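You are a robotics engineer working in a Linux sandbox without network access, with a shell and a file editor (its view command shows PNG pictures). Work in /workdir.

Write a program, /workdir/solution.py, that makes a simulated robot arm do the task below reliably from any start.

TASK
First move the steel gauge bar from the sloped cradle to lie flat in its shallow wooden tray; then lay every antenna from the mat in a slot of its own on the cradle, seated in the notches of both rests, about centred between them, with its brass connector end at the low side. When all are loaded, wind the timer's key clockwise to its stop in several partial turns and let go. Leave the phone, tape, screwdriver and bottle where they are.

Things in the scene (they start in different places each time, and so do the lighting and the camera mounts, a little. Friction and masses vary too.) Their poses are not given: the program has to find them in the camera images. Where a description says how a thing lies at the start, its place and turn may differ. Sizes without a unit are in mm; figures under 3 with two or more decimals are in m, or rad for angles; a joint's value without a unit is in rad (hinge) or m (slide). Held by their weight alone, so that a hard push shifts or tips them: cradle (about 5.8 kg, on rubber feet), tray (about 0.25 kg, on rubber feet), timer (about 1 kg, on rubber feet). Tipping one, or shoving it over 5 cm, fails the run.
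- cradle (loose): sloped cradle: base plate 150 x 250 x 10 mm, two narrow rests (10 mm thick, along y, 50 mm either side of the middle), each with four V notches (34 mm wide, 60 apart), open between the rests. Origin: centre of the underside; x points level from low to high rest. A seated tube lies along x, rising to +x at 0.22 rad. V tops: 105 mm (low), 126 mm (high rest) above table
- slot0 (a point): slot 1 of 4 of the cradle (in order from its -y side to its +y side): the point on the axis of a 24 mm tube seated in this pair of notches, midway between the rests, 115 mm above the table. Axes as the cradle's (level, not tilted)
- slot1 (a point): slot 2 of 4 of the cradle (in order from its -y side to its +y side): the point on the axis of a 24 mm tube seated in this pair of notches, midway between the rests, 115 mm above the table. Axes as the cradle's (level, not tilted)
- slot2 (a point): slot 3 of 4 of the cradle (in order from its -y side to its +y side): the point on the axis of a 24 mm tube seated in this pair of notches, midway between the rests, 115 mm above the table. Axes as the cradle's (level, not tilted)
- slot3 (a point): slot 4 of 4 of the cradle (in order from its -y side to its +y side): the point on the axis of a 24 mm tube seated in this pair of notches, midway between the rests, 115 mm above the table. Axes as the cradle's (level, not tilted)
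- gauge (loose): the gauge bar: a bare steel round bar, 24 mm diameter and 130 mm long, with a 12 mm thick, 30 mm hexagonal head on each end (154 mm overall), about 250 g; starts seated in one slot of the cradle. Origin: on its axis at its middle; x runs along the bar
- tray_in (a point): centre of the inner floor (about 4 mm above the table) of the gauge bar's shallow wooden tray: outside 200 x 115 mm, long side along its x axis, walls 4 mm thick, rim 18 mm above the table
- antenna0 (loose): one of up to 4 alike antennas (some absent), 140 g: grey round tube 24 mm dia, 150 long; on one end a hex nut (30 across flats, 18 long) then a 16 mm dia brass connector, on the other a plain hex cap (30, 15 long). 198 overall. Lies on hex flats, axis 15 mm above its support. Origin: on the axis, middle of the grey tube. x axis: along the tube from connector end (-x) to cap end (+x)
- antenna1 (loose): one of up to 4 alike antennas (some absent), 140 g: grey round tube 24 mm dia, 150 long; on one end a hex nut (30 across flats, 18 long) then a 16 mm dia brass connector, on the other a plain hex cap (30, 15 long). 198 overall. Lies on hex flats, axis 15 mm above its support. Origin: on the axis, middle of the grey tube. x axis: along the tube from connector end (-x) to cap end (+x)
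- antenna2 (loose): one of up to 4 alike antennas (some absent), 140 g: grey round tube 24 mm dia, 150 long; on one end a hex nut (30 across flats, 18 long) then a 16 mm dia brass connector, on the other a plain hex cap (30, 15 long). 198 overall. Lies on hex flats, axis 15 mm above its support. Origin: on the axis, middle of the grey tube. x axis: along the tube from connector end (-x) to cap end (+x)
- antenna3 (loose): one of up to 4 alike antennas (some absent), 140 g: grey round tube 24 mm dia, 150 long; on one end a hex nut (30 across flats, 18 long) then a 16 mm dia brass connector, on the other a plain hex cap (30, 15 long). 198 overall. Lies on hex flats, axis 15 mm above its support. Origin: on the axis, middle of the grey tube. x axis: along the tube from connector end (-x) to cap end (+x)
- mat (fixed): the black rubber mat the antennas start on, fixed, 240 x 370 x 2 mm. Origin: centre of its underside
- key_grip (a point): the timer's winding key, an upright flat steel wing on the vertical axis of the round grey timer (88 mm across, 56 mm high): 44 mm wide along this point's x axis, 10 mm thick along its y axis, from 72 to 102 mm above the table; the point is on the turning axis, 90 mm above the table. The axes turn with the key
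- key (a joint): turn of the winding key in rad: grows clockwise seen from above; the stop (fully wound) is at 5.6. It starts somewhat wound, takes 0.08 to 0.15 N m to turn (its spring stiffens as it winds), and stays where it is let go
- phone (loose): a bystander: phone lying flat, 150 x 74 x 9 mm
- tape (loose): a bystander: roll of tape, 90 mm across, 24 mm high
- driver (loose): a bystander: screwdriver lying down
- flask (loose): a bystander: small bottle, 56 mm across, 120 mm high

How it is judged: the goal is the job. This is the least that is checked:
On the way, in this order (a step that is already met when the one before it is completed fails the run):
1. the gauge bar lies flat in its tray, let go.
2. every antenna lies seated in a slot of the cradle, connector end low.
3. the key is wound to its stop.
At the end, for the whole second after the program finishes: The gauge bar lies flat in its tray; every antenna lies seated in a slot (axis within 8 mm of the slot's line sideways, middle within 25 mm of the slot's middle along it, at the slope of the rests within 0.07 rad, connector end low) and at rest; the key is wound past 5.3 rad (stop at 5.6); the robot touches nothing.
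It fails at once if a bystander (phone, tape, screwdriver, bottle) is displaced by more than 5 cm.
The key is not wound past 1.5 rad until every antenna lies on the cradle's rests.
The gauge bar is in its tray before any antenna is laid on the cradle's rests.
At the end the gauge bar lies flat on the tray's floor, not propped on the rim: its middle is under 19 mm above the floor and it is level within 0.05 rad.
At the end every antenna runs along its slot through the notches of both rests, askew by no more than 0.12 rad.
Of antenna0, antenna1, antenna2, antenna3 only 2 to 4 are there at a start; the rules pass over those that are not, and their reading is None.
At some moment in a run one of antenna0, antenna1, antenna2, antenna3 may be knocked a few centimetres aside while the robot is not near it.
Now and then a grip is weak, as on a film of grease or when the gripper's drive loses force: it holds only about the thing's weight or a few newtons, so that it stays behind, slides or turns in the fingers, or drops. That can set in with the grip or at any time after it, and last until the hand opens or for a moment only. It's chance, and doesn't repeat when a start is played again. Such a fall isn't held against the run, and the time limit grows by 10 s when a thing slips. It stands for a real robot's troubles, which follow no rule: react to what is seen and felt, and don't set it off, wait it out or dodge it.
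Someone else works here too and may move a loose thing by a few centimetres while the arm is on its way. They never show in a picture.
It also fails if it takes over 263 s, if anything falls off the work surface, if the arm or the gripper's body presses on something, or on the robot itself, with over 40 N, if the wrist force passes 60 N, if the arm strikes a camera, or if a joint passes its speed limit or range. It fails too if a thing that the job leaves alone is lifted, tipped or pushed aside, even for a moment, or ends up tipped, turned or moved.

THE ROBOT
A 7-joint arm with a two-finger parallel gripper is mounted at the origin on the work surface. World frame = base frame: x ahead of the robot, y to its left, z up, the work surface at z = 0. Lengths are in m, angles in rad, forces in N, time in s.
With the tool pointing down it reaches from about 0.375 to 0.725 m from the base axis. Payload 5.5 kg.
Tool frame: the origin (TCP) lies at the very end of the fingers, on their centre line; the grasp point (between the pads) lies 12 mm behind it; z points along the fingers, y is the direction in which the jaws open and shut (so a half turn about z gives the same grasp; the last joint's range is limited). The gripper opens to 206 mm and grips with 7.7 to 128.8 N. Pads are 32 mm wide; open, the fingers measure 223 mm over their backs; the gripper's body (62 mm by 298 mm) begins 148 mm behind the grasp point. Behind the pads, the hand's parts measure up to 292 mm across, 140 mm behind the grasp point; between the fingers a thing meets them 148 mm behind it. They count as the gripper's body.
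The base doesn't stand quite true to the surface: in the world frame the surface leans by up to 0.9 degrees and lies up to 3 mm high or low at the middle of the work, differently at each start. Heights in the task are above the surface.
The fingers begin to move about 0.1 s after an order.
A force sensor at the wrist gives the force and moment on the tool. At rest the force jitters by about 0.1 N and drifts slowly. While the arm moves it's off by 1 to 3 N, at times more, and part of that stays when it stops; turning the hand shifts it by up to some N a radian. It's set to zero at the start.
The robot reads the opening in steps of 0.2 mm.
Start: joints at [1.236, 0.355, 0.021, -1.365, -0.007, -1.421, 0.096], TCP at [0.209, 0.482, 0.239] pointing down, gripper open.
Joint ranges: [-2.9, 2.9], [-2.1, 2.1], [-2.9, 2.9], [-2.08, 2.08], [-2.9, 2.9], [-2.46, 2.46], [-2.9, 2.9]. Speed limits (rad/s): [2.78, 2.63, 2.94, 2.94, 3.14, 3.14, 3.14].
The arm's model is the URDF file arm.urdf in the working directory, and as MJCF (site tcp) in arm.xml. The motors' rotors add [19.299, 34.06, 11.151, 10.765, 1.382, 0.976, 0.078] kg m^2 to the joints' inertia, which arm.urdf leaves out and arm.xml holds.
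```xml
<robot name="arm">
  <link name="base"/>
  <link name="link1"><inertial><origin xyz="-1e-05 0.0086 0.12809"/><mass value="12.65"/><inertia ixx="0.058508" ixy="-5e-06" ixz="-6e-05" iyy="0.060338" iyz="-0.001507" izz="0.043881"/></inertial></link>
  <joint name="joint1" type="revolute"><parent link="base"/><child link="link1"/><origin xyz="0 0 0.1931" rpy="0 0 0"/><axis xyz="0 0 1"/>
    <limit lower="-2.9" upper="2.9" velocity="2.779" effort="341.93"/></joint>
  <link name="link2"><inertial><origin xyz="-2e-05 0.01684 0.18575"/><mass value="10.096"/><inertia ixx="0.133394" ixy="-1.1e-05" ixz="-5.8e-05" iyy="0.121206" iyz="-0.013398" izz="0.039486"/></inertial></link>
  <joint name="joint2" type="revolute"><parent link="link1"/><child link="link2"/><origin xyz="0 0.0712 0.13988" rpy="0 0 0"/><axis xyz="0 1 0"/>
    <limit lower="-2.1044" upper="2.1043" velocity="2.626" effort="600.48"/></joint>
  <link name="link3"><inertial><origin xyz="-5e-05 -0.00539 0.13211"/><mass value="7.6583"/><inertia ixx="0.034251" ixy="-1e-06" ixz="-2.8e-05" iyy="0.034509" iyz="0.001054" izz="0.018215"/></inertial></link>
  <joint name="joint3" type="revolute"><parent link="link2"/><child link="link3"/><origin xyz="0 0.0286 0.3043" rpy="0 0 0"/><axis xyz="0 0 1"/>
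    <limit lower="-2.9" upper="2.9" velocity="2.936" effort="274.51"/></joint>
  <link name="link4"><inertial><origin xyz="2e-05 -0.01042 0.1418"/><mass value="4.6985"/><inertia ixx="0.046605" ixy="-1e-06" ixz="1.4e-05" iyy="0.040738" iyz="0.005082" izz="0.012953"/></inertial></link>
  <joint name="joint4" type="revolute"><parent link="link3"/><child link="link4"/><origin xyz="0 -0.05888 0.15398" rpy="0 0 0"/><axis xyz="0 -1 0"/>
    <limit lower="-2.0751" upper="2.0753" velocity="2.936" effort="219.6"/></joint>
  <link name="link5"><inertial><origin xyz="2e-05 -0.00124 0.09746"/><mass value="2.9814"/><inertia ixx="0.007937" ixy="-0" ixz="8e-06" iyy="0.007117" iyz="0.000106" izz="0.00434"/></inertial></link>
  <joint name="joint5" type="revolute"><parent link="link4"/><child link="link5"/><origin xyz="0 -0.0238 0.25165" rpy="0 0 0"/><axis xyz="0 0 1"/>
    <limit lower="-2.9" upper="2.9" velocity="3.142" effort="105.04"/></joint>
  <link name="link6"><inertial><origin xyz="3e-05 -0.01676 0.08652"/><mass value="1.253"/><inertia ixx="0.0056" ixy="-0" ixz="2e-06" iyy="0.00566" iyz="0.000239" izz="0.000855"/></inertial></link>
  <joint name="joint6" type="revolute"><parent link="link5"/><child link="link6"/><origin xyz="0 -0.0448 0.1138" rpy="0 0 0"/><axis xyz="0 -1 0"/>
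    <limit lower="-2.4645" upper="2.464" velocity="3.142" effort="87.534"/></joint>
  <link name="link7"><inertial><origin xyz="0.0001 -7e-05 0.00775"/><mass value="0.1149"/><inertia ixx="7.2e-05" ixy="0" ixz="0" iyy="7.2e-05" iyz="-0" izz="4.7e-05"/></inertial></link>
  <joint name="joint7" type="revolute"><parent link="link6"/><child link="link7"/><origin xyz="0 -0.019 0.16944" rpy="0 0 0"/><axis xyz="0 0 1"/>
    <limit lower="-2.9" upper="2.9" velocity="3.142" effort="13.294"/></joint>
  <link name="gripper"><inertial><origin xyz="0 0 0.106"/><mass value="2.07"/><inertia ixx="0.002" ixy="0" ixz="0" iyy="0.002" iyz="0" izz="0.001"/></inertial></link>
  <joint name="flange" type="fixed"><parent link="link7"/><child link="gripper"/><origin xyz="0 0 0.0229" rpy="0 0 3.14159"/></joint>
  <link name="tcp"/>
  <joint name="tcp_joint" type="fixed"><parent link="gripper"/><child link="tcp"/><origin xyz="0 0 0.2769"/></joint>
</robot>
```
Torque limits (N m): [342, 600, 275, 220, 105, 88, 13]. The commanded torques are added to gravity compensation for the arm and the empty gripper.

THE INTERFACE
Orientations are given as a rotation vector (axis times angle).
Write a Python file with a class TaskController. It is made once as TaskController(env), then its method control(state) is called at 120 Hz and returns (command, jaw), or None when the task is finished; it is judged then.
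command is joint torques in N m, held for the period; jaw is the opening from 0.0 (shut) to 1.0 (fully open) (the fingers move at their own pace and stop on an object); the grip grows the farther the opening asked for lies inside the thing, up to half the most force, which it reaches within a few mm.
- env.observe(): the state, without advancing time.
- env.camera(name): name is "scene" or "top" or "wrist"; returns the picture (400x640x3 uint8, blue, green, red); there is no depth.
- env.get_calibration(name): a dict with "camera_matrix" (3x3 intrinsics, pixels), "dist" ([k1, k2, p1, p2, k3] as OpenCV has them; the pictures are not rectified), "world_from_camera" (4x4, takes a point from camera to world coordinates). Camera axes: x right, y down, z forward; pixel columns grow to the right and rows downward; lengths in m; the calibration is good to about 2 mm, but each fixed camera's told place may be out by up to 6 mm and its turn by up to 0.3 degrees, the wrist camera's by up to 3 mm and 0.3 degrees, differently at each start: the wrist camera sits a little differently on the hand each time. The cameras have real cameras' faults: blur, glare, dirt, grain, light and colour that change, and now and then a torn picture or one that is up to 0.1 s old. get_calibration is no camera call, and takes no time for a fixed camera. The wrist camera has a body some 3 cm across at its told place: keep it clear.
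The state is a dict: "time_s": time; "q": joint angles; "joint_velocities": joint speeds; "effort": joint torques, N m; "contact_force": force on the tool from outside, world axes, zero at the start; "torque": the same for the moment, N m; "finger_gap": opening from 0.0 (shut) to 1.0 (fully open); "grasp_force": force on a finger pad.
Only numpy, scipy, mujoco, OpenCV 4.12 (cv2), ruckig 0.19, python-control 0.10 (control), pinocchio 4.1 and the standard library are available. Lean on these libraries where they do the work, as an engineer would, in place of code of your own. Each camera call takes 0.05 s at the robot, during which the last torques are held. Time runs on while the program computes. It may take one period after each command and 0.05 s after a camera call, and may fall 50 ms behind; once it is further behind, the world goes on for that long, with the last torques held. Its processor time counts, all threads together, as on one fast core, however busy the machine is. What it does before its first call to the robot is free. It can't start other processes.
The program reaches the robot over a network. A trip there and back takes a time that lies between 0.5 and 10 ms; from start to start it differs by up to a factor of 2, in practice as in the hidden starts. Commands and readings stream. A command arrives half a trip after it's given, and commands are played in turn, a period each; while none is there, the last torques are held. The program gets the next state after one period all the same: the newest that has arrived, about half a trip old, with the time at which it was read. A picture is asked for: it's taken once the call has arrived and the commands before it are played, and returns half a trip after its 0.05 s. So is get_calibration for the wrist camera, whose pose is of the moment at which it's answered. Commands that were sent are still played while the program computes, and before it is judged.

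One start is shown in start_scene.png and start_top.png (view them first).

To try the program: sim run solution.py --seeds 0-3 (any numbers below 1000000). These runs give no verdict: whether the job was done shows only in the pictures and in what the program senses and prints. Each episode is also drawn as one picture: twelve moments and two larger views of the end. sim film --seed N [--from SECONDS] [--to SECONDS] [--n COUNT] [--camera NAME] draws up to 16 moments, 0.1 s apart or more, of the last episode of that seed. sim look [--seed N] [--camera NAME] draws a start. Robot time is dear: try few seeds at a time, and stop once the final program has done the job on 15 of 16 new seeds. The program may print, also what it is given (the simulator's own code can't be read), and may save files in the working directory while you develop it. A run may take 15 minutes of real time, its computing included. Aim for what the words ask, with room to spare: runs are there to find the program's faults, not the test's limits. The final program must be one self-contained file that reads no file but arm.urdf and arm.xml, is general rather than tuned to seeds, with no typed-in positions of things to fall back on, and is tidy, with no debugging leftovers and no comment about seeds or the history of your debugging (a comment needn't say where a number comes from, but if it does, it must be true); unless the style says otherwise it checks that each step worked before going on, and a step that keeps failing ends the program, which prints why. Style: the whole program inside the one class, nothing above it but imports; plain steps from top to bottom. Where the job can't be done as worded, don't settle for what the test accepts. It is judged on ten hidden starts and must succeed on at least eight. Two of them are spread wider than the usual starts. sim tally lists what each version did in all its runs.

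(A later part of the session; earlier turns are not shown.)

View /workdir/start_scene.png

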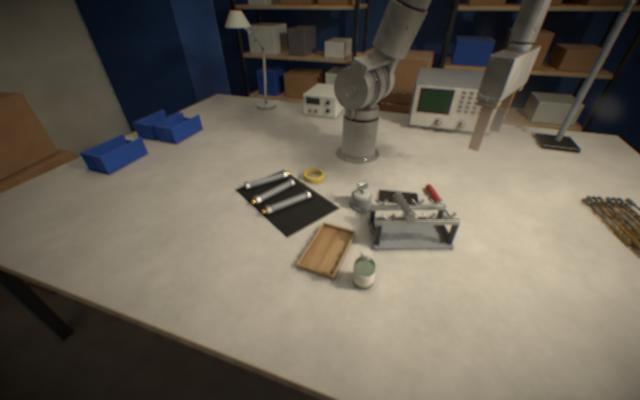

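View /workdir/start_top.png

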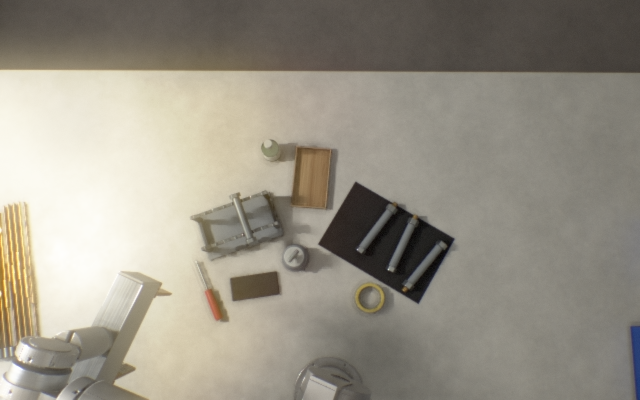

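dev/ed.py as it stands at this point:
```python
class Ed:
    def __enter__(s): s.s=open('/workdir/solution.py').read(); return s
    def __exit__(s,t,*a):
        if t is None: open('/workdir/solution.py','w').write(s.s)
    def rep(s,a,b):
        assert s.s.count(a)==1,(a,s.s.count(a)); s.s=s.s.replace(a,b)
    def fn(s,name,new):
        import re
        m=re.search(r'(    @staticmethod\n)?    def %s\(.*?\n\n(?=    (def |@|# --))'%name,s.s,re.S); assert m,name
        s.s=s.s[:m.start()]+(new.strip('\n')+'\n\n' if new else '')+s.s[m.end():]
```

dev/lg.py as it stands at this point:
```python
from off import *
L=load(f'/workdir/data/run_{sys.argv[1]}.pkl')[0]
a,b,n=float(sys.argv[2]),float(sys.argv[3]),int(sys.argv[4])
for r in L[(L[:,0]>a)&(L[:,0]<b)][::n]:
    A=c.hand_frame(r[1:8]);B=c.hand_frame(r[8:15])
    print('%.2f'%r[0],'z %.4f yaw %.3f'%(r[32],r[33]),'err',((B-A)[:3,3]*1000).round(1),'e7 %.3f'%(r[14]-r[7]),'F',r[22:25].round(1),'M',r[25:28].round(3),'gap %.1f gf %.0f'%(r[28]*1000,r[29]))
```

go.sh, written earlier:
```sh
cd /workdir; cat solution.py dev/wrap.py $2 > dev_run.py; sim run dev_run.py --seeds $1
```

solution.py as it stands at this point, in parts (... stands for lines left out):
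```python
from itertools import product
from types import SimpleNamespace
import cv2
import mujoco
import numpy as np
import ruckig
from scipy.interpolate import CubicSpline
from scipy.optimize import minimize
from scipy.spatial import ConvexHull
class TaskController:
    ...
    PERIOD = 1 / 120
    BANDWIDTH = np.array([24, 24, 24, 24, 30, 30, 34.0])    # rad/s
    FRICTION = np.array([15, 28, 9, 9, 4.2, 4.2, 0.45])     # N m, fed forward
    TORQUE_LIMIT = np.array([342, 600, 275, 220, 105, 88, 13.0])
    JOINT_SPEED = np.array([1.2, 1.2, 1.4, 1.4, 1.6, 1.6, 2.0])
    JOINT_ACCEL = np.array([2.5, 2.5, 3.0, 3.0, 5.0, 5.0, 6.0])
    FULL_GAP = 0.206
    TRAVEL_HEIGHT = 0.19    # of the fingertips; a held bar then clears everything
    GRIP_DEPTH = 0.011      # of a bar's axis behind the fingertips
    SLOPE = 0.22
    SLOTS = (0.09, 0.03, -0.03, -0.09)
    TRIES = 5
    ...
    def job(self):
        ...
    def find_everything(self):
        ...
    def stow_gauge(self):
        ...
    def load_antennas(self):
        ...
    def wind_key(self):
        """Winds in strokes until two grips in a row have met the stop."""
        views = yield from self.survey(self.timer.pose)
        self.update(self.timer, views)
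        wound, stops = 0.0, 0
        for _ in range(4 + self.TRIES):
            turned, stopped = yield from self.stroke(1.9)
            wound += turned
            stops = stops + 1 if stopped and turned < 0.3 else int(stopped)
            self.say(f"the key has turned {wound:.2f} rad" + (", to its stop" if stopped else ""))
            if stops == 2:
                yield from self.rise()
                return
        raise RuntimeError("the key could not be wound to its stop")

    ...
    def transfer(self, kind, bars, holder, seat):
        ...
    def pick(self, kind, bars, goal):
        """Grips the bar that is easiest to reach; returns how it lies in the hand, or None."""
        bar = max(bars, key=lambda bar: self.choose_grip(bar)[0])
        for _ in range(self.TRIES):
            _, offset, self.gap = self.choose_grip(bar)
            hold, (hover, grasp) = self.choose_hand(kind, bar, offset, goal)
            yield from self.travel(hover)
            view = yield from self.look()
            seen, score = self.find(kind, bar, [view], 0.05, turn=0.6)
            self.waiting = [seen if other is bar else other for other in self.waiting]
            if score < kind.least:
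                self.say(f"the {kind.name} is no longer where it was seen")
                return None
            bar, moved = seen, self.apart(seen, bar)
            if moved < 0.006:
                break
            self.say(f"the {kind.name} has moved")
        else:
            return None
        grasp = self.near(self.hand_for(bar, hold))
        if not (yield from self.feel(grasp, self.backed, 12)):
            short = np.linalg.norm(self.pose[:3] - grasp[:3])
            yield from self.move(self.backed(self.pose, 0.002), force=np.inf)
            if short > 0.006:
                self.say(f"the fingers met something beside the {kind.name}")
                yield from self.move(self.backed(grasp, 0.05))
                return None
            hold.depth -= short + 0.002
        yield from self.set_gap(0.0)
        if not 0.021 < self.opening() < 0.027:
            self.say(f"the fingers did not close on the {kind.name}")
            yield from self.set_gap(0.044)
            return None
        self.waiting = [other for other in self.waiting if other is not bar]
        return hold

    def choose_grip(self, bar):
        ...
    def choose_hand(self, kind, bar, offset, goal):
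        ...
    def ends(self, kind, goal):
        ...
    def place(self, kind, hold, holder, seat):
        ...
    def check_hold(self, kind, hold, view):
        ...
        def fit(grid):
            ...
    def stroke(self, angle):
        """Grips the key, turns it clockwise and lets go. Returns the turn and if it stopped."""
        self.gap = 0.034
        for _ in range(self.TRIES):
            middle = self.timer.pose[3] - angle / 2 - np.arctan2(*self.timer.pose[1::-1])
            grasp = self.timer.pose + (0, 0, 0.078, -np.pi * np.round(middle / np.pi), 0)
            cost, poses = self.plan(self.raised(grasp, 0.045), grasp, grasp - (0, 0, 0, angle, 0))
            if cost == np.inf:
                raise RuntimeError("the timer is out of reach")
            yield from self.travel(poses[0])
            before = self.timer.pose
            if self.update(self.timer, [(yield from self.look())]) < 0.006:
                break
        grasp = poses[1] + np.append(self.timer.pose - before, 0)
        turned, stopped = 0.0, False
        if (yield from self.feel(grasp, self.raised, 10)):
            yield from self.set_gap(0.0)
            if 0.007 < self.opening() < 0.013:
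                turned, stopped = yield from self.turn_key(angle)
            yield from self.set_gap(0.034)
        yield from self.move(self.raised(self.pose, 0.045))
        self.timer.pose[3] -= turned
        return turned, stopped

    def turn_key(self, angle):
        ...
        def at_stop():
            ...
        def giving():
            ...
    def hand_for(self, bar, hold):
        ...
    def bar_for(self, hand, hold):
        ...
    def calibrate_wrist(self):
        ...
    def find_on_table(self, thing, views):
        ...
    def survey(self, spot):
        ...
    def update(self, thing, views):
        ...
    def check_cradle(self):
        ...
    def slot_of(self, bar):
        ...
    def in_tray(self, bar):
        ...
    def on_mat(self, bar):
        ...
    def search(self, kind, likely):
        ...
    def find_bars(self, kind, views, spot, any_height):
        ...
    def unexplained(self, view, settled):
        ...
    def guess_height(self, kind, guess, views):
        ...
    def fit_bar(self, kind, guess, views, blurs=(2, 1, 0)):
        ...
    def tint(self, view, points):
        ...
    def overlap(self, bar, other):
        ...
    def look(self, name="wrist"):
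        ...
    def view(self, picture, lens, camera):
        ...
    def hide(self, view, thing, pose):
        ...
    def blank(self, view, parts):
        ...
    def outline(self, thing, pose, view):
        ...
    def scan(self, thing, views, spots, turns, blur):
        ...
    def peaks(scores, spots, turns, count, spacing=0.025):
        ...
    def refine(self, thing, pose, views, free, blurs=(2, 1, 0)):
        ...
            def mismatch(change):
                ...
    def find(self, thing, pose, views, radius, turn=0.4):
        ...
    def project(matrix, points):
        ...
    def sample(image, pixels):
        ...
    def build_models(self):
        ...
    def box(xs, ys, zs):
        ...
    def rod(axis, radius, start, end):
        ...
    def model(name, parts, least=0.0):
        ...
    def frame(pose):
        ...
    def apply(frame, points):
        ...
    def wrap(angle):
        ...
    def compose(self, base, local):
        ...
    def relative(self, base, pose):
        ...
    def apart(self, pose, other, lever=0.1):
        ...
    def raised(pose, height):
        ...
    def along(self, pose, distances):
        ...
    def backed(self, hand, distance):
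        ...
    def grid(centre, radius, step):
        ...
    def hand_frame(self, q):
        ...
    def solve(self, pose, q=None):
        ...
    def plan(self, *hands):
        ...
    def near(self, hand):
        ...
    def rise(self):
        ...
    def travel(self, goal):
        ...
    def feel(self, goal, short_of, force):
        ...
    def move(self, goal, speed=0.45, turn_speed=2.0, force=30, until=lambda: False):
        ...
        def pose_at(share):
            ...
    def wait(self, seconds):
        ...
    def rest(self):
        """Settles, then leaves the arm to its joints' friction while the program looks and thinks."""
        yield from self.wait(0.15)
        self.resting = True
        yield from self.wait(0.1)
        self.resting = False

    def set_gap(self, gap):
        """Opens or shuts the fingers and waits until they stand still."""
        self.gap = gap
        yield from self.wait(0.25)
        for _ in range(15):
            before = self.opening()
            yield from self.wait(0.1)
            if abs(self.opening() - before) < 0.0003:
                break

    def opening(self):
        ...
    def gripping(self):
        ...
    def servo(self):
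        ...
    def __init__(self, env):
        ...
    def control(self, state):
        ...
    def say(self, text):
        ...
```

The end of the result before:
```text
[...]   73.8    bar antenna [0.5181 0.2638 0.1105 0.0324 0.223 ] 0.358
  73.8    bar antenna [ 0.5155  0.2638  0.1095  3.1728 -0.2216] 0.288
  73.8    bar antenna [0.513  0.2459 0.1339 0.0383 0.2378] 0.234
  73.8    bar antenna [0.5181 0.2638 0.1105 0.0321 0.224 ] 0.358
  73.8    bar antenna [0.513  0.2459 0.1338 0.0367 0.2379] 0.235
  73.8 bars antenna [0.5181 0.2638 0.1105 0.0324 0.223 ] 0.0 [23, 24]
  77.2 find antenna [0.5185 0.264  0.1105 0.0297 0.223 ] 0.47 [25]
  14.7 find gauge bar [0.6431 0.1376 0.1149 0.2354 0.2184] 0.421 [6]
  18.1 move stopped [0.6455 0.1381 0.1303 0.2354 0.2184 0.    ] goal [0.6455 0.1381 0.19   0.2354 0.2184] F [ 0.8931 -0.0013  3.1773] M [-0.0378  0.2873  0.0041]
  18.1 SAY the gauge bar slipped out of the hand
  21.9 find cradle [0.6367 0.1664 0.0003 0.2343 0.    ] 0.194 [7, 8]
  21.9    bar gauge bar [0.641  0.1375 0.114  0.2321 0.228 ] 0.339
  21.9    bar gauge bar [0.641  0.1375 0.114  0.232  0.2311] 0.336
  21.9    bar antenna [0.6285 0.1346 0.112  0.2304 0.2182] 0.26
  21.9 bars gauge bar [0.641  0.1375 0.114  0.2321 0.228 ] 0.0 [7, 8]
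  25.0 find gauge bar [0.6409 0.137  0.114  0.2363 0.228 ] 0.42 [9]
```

```bash
cd /workdir; cp data/run_*.pkl data/old/; cd dev; python - <<'E'
from ed import Ed
with Ed() as e:
    e.rep('''            yield from self.set_gap(0.0)
            if 0.007 < self.opening() < 0.013:
                turned, stopped = yield from self.turn_key(angle)
''','''            yield from self.wait(0.1)
            zero = self.force.copy(), self.moment.copy()
            yield from self.set_gap(GAP)
            if 0.007 < self.opening() < 0.013:
                turned, stopped = yield from self.turn_key(angle, *zero)
''')
    e.fn('turn_key','''
    def turn_key(self, angle, zero_force, zero_moment):
        """Turns the gripped key until the angle is done, the stop is felt or the grip gives.
        The hand presses down, or the timer would spin on its feet, and yields sideways."""
        start, gripped = self.pose.copy(), self.opening()
        rate, pressed, stopped = 0.0, False, False
        for tick in range(round(8 / self.PERIOD)):
            push, moment = self.force[2] - zero_force[2], self.moment - zero_moment
            left = angle - (start[3] - self.pose[3])
            if self.opening() > gripped + 0.002 or start[2] - self.pose[2] > 0.008 or left <= 0:
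                break
            if moment[2] > 0.3:
                stopped = True
                break
            pressed = pressed or push > 0.75 * self.PRESS
            rate = min(rate + 2 * self.PERIOD, 0.6, 0.05 + np.sqrt(4 * left)) * pressed
            drift = np.clip((-GL * moment[1], GL * moment[0], GZ * (push - self.PRESS)),
                            -0.004, 0.004)
            self.pose = self.pose + self.PERIOD * np.array([*drift, -rate, 0, 0])
            q = self.solve(self.pose, self.q)
            if q is None:
                break
            self.q, self.velocity = q, (q - self.q) / self.PERIOD
            yield
        self.velocity = np.zeros(7)
        turned = start[3] - self.pose[3]
        yield from self.move(self.pose + (0, 0, 0, 0.01, 0, 0))
        return turned, stopped
''')
    e.rep("    TRIES = 5\n","    PRESS = 20.0            # N, down on the timer while its key is turned\n    TRIES = 5\n")
E
cat > key.py <<'E'
GAP=0.0085;GL=.003;GZ=1.5e-4
_W=TaskController
class TaskController(_W):
    def job(s):
        yield from s.find_everything()
        yield from s.wind_key()
E
cd ..; sed -i 's/range(4 + self.TRIES)/range(5)/' solution.py; sh dev/go.sh 2 dev/key.py;  python dev/lg.py 7da1e480 0 100 20 | awk '$NF>0' | cut -d' ' -f1,3,5- | sed 's/e7.*F/F/'
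```

```text
seed 2: ran (50.03 s, 2.61 s of it while the program computed)
  peaks (forces smoothed over 0.04 s; joint_speed as a share of its limit): {'wrist_N': 38.72, 'joint_speed': 0.64}
  printed:
    tag 7da1e480
      21.7 s  the key has turned 1.90 rad
      32.4 s  the key has turned 3.80 rad
      42.1 s  the key has turned 5.16 rad, to its stop
      48.0 s  the key has turned 5.23 rad, to its stop
seed 2 drawn, picture: /workdir/pics/film_44_2.png
1 run
16.36 0.0751 -0.731 err [ 0.1  0.  -0. ] F [ 1.2  1.6 -0.7] M [ 0.76  -0.791 -0.004] gap 9.8 gf 46
16.52 0.0750 -0.731 err [-0.1 -0.   0.1] F [0.7 1.7 1.3] M [ 0.831 -0.698  0.086] gap 9.8 gf 57
16.69 0.0747 -0.731 err [-0.2 -0.5  0.3] F [-1.1  1.9 11.2] M [ 0.961 -0.134  0.073] gap 9.8 gf 57
16.86 0.0745 -0.732 err [-0.2 -0.5  0.4] F [-1.6 -1.1 19.3] M [ 0.032 -0.102  0.044] gap 9.8 gf 57
17.02 0.0745 -0.772 err [-0.3 -0.5  0.4] F [-1.4 -1.1 19.3] M [-0.029  0.03   0.094] gap 9.8 gf 57
17.19 0.0745 -0.863 err [-0.2 -0.3  0.4] F [-3.  -2.9 20. ] M [-0.48   0.356  0.084] gap 9.8 gf 57
17.36 0.0745 -0.963 err [-0.  -0.1  0.4] F [-4.1 -2.2 24.7] M [-0.513  0.82   0.089] gap 9.8 gf 57
17.52 0.0747 -1.063 err [0.1 0.2 0.1] F [-3.  -2.8 31. ] M [-0.575  0.462  0.099] gap 9.8 gf 57
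17.69 0.0750 -1.163 err [ 0.3  0.5 -0.3] F [-2.2 -3.2 34.8] M [-0.584  0.263  0.106] gap 9.8 gf 57
17.86 0.0752 -1.263 err [ 0.2  0.5 -0.4] F [ 0.4 -0.7 26.3] M [ 0.065 -0.548  0.098] gap 9.8 gf 57
18.02 0.0754 -1.363 err [-0.   0.5 -0.6] F [-0.5 -1.2 26.9] M [ 0.167 -0.22   0.108] gap 9.8 gf 57
18.19 0.0754 -1.463 err [-0.   0.4 -0.5] F [-0.6 -0.6 16.9] M [0.322 0.103 0.101] gap 9.8 gf 57
18.36 0.0753 -1.563 err [-0.   0.1 -0.3] F [-1.4  0.2 11.5] M [0.565 0.186 0.113] gap 9.8 gf 57
18.52 0.0750 -1.663 err [-0.  -0.1 -0.1] F [-0.6  1.4  9.3] M [ 0.682 -0.001  0.11 ] gap 9.8 gf 57
18.69 0.0748 -1.763 err [-0.  -0.5  0.1] F [ 0.2  0.9 12.6] M [ 0.811 -0.183  0.111] gap 9.8 gf 57
18.86 0.0747 -1.863 err [-0.  -0.5  0.3] F [-0.8 -0.9 13.7] M [0.051 0.17  0.115] gap 9.8 gf 57
19.02 0.0747 -1.963 err [-0.  -0.5  0.2] F [-1.1 -2.7 23.8] M [-0.428  0.112  0.114] gap 9.8 gf 57
19.19 0.0748 -2.063 err [ 0.  -0.3  0.1] F [-1.6 -2.3 21.7] M [-0.202  0.351  0.109] gap 9.8 gf 57
19.36 0.0748 -2.163 err [-0.  -0.2  0.1] F [-0.5 -2.6 21.1] M [-0.395  0.025  0.119] gap 9.8 gf 57
19.52 0.0748 -2.263 err [ 0.1 -0.   0.1] F [-1.  -2.4 21.6] M [-0.236  0.211  0.119] gap 9.8 gf 57
19.69 0.0749 -2.363 err [0.1 0.1 0. ] F [-0.5 -2.  21.6] M [-0.01  -0.004  0.12 ] gap 9.8 gf 57
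19.86 0.0749 -2.463 err [ 0.2  0.1 -0. ] F [-0.9 -1.1 20.8] M [0.225 0.117 0.127] gap 9.8 gf 57
20.02 0.0749 -2.563 err [0.2 0.1 0. ] F [-0.5 -1.3 21. ] M [0.103 0.058 0.116] gap 9.8 gf 57
20.19 0.0749 -2.627 err [ 0.1  0.  -0. ] F [ 0.2 -1.4 19.8] M [-0.005 -0.06   0.117] gap 9.8 gf 57
20.36 0.0749 -2.629 err [ 0.1  0.1 -0. ] F [-0.1 -1.6 19.9] M [ 0.003 -0.037 -0.048] gap 9.8 gf 57
20.52 0.0749 -2.621 err [ 0.1  0.  -0. ] F [ 0.1 -1.5 19.6] M [-0.011 -0.048 -0.049] gap 9.8 gf 57
27.03 0.0751 0.590 err [-0.1  0.1 -0.1] F [-3.5  1.7  3.1] M [ 0.829  1.19  -0.064] gap 9.8 gf 57
27.20 0.0749 0.590 err [-0.   0.4  0.1] F [ 0.8 -4.1 12.6] M [-0.903 -0.126 -0.05 ] gap 9.8 gf 57
27.37 0.0747 0.590 err [-0.2  0.6  0.2] F [ 1.3 -1.  12.5] M [-0.032 -0.321 -0.017] gap 9.8 gf 57
27.53 0.0745 0.587 err [-0.3  0.6  0.3] F [ 0.1 -1.3 20.3] M [0.059 0.083 0.115] gap 9.8 gf 57
27.70 0.0745 0.541 err [-0.1  0.4  0.4] F [-0.1 -0.2 18.6] M [0.368 0.181 0.121] gap 9.8 gf 57
27.87 0.0745 0.447 err [0.2 0.2 0.4] F [-2.7  0.6 23.2] M [0.622 1.008 0.122] gap 9.8 gf 57
28.03 0.0748 0.347 err [ 0.2 -0.  -0.1] F [ 1.  -1.5 36.3] M [0.092 0.072 0.123] gap 9.8 gf 57
28.20 0.0752 0.247 err [ 0.2 -0.1 -0.4] F [ 1.2 -1.7 29.4] M [ 0.08  -0.059  0.128] gap 9.8 gf 57
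28.37 0.0754 0.147 err [ 0.3 -0.  -0.5] F [ 1.1 -2.9 21.5] M [-0.329  0.158  0.134] gap 9.8 gf 57
28.53 0.0753 0.047 err [ 0.3 -0.1 -0.3] F [ 0.2 -0.8 10.7] M [0.125 0.349 0.128] gap 9.8 gf 57
28.70 0.0751 -0.053 err [ 0.3  0.  -0.1] F [ 0.5 -3.2 14.2] M [-0.404  0.303  0.14 ] gap 9.8 gf 57
28.87 0.0750 -0.153 err [0.3 0.  0. ] F [ 1.1 -2.5 16.4] M [-0.25   0.09   0.129] gap 9.8 gf 57
29.03 0.0749 -0.253 err [0.3 0.  0.1] F [ 1.1 -2.  15.9] M [ 0.042 -0.099  0.131] gap 9.8 gf 57
29.20 0.0748 -0.353 err [0.2 0.  0.2] F [ 0.9 -3.4 19.9] M [-0.263 -0.132  0.132] gap 9.8 gf 57
29.37 0.0748 -0.453 err [0.1 0.  0.1] F [ 0.9 -3.2 20.5] M [-0.139  0.115  0.128] gap 9.8 gf 57
29.53 0.0748 -0.553 err [0.1 0.  0.1] F [ 1.2 -2.  21.9] M [ 0.089 -0.015  0.135] gap 9.8 gf 57
29.70 0.0749 -0.653 err [ 0.  -0.   0.1] F [ 0.8 -2.1 21. ] M [ 0.027 -0.201  0.14 ] gap 9.8 gf 57
29.87 0.0749 -0.753 err [-0.   0.   0.1] F [-0.3 -3.3 22.2] M [-0.055  0.105  0.14 ] gap 9.8 gf 57
30.03 0.0750 -0.853 err [0. 0. 0.] F [-0.7 -2.8 20.7] M [0.049 0.32  0.143] gap 9.8 gf 57
30.20 0.0750 -0.953 err [-0.   0.1 -0. ] F [-0.3 -3.  22.9] M [-0.122  0.074  0.137] gap 9.8 gf 57
30.37 0.0751 -1.053 err [ 0.   0.  -0.1] F [-1.1 -2.7 23.1] M [0.137 0.31  0.145] gap 9.8 gf 57
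30.53 0.0751 -1.153 err [-0.  -0.1 -0. ] F [-0.4 -1.5 19.8] M [0.268 0.003 0.145] gap 9.8 gf 57
30.70 0.0751 -1.252 err [-0.  -0.2 -0.1] F [-2.  -2.  20.9] M [0.283 0.273 0.145] gap 9.8 gf 57
30.87 0.0751 -1.309 err [-0.  -0.4 -0. ] F [-0.3 -1.7 19.5] M [ 0.339 -0.12   0.134] gap 9.8 gf 57
31.03 0.0751 -1.307 err [-0.  -0.4  0. ] F [ 0.3 -1.6 19.3] M [ 0.381 -0.309 -0.031] gap 9.8 gf 57
31.20 0.0751 -1.300 err [-0.  -0.4 -0. ] F [ 0.4 -1.6 19.1] M [ 0.38  -0.323 -0.03 ] gap 9.8 gf 57
37.71 0.0751 1.853 err [ 0.1  0.1 -0.1] F [ 2.6  0.6 -1.2] M [ 0.085 -0.967 -0.013] gap 9.8 gf 57
37.88 0.0748 1.853 err [-0.   0.1  0.2] F [-1.3 -0.1 11.3] M [-0.085  0.162 -0.028] gap 9.8 gf 57
38.04 0.0746 1.853 err [-0.   0.1  0.4] F [-1.3 -0.2 11.2] M [-0.086  0.152 -0.025] gap 9.8 gf 57
38.21 0.0744 1.853 err [0.1 0.2 0.5] F [-1.   0.2 15.7] M [-0.032  0.11  -0.022] gap 9.8 gf 57
38.38 0.0743 1.821 err [0.1 0.2 0.5] F [-0.1  0.2 19.6] M [ 0.049 -0.155  0.147] gap 9.8 gf 57
38.54 0.0745 1.736 err [-0.1  0.1  0.3] F [ 1.8  1.6 29.3] M [ 0.339 -0.713  0.151] gap 9.8 gf 57
38.71 0.0748 1.636 err [ 0. -0. -0.] F [-0.2 -0.1 32.5] M [ 0.056 -0.118  0.15 ] gap 9.8 gf 57
38.88 0.0751 1.536 err [-0.  -0.  -0.3] F [ 0.5 -0.2 27.9] M [ 0.064 -0.175  0.149] gap 9.8 gf 57
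39.04 0.0752 1.436 err [ 0.1 -0.1 -0.3] F [ 0.5 -0.7 22.5] M [-0.029 -0.171  0.149] gap 9.8 gf 57
39.21 0.0752 1.336 err [ 0.  -0.  -0.3] F [ 0.9 -1.1 18.1] M [-0.202 -0.25   0.146] gap 9.8 gf 57
39.38 0.0750 1.236 err [ 0.1  0.1 -0.1] F [ 1.5 -2.1 14.6] M [-0.454 -0.318  0.16 ] gap 9.8 gf 57
39.54 0.0750 1.136 err [ 0.4  0.4 -0.1] F [-0.3 -2.5 16.6] M [-0.688  0.23   0.156] gap 9.8 gf 57
39.71 0.0749 1.036 err [0.4 0.5 0. ] F [ 2.5 -1.1 15.7] M [-0.07  -0.419  0.159] gap 9.8 gf 57
39.88 0.0748 0.936 err [0.4 0.4 0. ] F [ 1.7  0.3 18.9] M [ 0.477 -0.177  0.163] gap 9.8 gf 57
40.04 0.0748 0.836 err [0.3 0.3 0.1] F [ 1.2 -1.4 20.7] M [-0.029 -0.266  0.158] gap 9.8 gf 57
40.21 0.0748 0.736 err [0.3 0.1 0.1] F [ 1.9 -1.2 18.7] M [ 0.069 -0.227  0.161] gap 9.8 gf 57
40.38 0.0748 0.636 err [0.5 0.  0.1] F [ 0.8 -0.3 21.1] M [0.224 0.271 0.161] gap 9.8 gf 57
40.54 0.0748 0.536 err [ 0.6 -0.   0. ] F [ 0.9 -2.2 21.3] M [-0.254  0.138  0.167] gap 9.8 gf 57
40.71 0.0748 0.496 err [ 0.6 -0.1  0. ] F [-1.2 -1.6 22.5] M [-0.04   0.878 -0.021] gap 9.8 gf 57
40.88 0.0748 0.505 err [ 0.6 -0.1  0. ] F [-1.3 -1.5 22.4] M [0.029 0.898 0.003] gap 9.8 gf 57
41.04 0.0748 0.506 err [ 0.5 -0.1  0. ] F [-0.7 -1.5 23.8] M [ 0.048  0.668 -0.002] gap 9.8 gf 57
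45.55 0.0751 0.555 err [ 0.1  0.1 -0. ] F [ 3.7 -2.   1.6] M [-0.478 -1.046 -0.03 ] gap 10.9 gf 2
45.72 0.0751 0.555 err [ 0.1  0.1 -0. ] F [ 2.4 -1.6  4.5] M [-0.234 -0.603  0.009] gap 9.8 gf 57
45.88 0.0747 0.555 err [-0.   0.2  0.2] F [-0.1 -3.1 11.8] M [-0.625  0.287 -0.015] gap 9.8 gf 57
46.05 0.0745 0.555 err [0.1 0.5 0.4] F [-0.4 -3.  11.7] M [-0.601  0.297 -0.011] gap 9.8 gf 57
46.22 0.0744 0.554 err [0.2 0.4 0.5] F [ 0.3 -0.6 18.3] M [0.137 0.141 0.008] gap 9.8 gf 57
46.38 0.0744 0.517 err [-0.   0.4  0.4] F [ 2.5 -1.5 30.3] M [-0.096 -0.537  0.171] gap 9.8 gf 57
46.55 0.0745 0.482 err [-0.1  0.3  0.3] F [ 0.4  0.2 27.8] M [ 0.452  0.103 -0.026] gap 9.8 gf 57
46.72 0.0745 0.491 err [-0.1  0.2  0.3] F [ 0.5  3.6 33.2] M [ 1.504  0.017 -0.016] gap 9.8 gf 57
46.88 0.0745 0.492 err [-0.1  0.2  0.2] F [ 0.6  4.8 38.1] M [ 1.843 -0.034 -0.013] gap 9.8 gf 57
```

```bash
cd /workdir/dev; python - <<'E'
from ed import Ed
with Ed() as e:
    e.rep("range(5):\n            turned","range(4 + self.TRIES):\n            turned")
    e.rep("self.set_gap(GAP)","self.set_gap(0.0085)")
    e.rep('''            yield from self.set_gap(0.034)
''','''            self.resting = True
            yield from self.set_gap(0.034)
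            self.resting = False
''')
    e.fn('turn_key','''
    def turn_key(self, angle, zero_force, zero_moment):
        """Turns the gripped key until the angle is done, the stop is felt or the grip gives.
        The hand presses down, or the timer would spin on its feet, and yields sideways."""
        start, gripped = self.pose, self.opening()
        rate, pressed, stopped = 0.0, False, False
        for _ in range(round(8 / self.PERIOD)):
            push, moment = self.force[2] - zero_force[2], self.moment - zero_moment
            left = angle - (start[3] - self.pose[3])
            giving = self.opening() > gripped + 0.002 or start[2] - self.pose[2] > 0.008
            stopped = pressed and not giving and moment[2] > self.STOP_TORQUE
            if stopped or giving or left <= 0 or push > 2.2 * self.PRESS:
                break
            pressed = pressed or push > 0.75 * self.PRESS
            rate = min(rate + 2 * self.PERIOD, 0.6, 0.05 + np.sqrt(4 * left)) * pressed
            lag = self.hand_frame(self.state["q"])[:3, 3] - self.pose[:3]
            drift = 3 * lag + (-0.003 * moment[1], 0.003 * moment[0], 1.5e-4 * (push - self.PRESS))
            self.pose = self.pose + self.PERIOD * np.array([*drift.clip(-0.004, 0.004), -rate, 0, 0])
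            q = self.solve(self.pose, self.q)
            if q is None:
                break
            self.q, self.velocity = q, (q - self.q) / self.PERIOD
            yield
        self.velocity = np.zeros(7)
        return start[3] - self.pose[3], stopped
''')
    e.rep("    TRIES = 5\n","    STOP_TORQUE = 0.25      # N m, well above what the key's spring takes\n    TRIES = 5\n")
E
cat > drop.py <<'E'
_W=TaskController
class TaskController(_W):
    def __init__(s,env):
        super().__init__(env); s.rng=np.random.default_rng(int(s.tag,16)+SALT); s.was=False; s.at=None; s.drops=0; s.n=0
    def control(s,st):
        r=super().control(st); t=st['time_s']
        if s.holding and not s.was:
            s.n+=1; s.at=t+s.rng.uniform(*WHEN) if s.n in WHICH else None
        s.was=s.holding
        if r is not None and s.at and s.holding and t>s.at:
            if s.drops!=s.n: s.drops=s.n; print(f'{t:6.1f} INJECT',s.pose)
            if t<s.at+.35: return r[0],.027/.206
        return r
E
cd ..; (echo "SALT=0;WHEN=(1.5,3.6);WHICH=(1,4)"; cat dev/drop.py) > dev/d1.py; time sh dev/go.sh 4-7 dev/d1.py
```

```text
seed 4: stopped at 195.47 s: the program stopped with an error, or used up its computing time (195.47 s, 17.25 s of it while the program computed)
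  peaks (forces smoothed over 0.04 s; joint_speed as a share of its limit): {'wrist_N': 25.91, 'joint_speed': 0.64}
  printed:
    Traceback (most recent call last):
      File "/workdir/dev_run.py", line 1037, in control
        r=super().control(st); t=st['time_s']
      File "/workdir/dev_run.py", line 1028, in control
        _pk.dump((np.array(s.log),s.rec,s.ev),open(f'data/run_{s.tag}.pkl','wb'));open(f'data/run_{s.tag}.txt','w').write('\n'.join(s.ev)+'\n');return None
        ~~~~~~~~^^^^^^^^^^^^^^^^^^^^^^^^^^^^^^^^^^^^^^^^^^^^^^^^^^^^^^^^^^^^^^^^^
    OSError: [Errno 27] File too large
    tag 2d990c87
      20.2 INJECT [0.6728 0.0122 0.1862 0.0073 0.     0.    ]
      20.7 s  the gauge bar slipped out of the hand
      24.8 s  the gauge bar lies in its tray
      28.6 s  0 of 4 antennas are seated
      50.1 s  1 of 4 antennas are seated
      71.0 s  2 of 4 antennas are seated
      77.2 s  the antenna slipped out of the hand
     106.4 s  3 of 4 antennas are seated
     127.8 s  4 of 5 antennas are seated
     141.4 s  the key has turned 1.90 rad
     152.0 s  the key has turned 3.80 rad
     161.6 s  the key has turned 5.21 rad, to its stop
     167.1 s  the key has turned 5.23 rad, to its stop
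     170.5 s  the gauge bar lies in its tray
     178.5 s  4 of 5 antennas are seated
     195.3 s  stopped: the antenna is not to be seen
seed 5: ran (104.23 s, 10.44 s of it while the program computed)
  peaks (forces smoothed over 0.04 s; joint_speed as a share of its limit): {'wrist_N': 10.63, 'joint_speed': 0.64}; upsets: ['antenna3 knocked at 62.3 s']
  printed:
    tag 4d77c161
      20.2 INJECT [ 0.7078 -0.0771  0.19   -0.0415  0.0008  0.    ]
      20.9 s  the gauge bar slipped out of the hand
      24.9 s  the gauge bar lies in its tray
      28.9 s  0 of 3 antennas are seated
      35.2 s  the antenna slipped out of the hand
      66.2 s  1 of 3 antennas are seated
      73.7 INJECT [ 0.5724 -0.1784  0.19   -0.2485  0.0719  0.    ]
      74.5 s  the antenna slipped out of the hand
      91.7 s  the antenna touched down too early
      94.4 s  the antenna touched down too early
      97.0 s  the antenna touched down too early
      99.6 s  the antenna touched down too early
     102.2 s  the antenna touched down too early
     102.9 s  stopped: the antenna could not be set down on the cradle
seed 6: ran (161.14 s, 11.89 s of it while the program computed)
  peaks (forces smoothed over 0.04 s; joint_speed as a share of its limit): {'wrist_N': 31.18, 'joint_speed': 0.64}; upsets: ['antenna0 knocked at 19.1 s']
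  printed:
    tag 9f11e4d4
      19.3 INJECT [ 0.6798 -0.067   0.19    0.0568  0.0014  0.    ]
      20.0 s  the gauge bar slipped out of the hand
      23.9 s  the gauge bar lies in its tray
      28.0 s  0 of 3 antennas are seated
      49.6 s  1 of 3 antennas are seated
      69.1 s  2 of 3 antennas are seated
      76.2 s  the antenna slipped out of the hand
     107.4 s  3 of 3 antennas are seated
     120.9 s  the key has turned 1.90 rad
     131.8 s  the key has turned 3.80 rad
     142.1 s  the key has turned 5.46 rad, to its stop
     147.8 s  the key has turned 5.48 rad, to its stop
     151.3 s  the gauge bar lies in its tray
     159.2 s  3 of 3 antennas are seated
     159.2 s  done
seed 7: ran (117.49 s, 9.74 s of it while the program computed)
  peaks (forces smoothed over 0.04 s; joint_speed as a share of its limit): {'wrist_N': 17.76, 'joint_speed': 0.64}; upsets: ['antenna1 knocked at 29.2 s']
  printed:
    tag 44094f07
      19.8 INJECT [ 0.6623  0.0194  0.181  -0.0355  0.      0.    ]
      20.3 s  the gauge bar slipped out of the hand
      24.3 s  the gauge bar lies in its tray
      28.4 s  0 of 4 antennas are seated
      32.8 s  the fingers met something beside the antenna
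      36.9 s  0 of 4 antennas are seated
      56.2 s  1 of 4 antennas are seated
      75.8 s  2 of 4 antennas are seated
      80.5 s  the fingers met something beside the antenna
      84.7 s  2 of 4 antennas are seated
      89.3 s  the fingers met something beside the antenna
      93.4 s  2 of 4 antennas are seated
      98.1 s  the fingers met something beside the antenna
     102.2 s  2 of 4 antennas are seated
     106.9 s  the fingers met something beside the antenna
     111.1 s  2 of 4 antennas are seated
     115.6 s  the fingers met something beside the antenna
     116.2 s  stopped: an antenna could not be seated on the cradle
seed 4 drawn, picture: /workdir/pics/film_48_4.png
seed 5 drawn, picture: /workdir/pics/film_48_5.png
seed 6 drawn, picture: /workdir/pics/film_48_6.png
seed 7 drawn, picture: /workdir/pics/film_48_7.png
4 run

real	4m20.547s
user	0m0.023s
sys	0m0.005s
```

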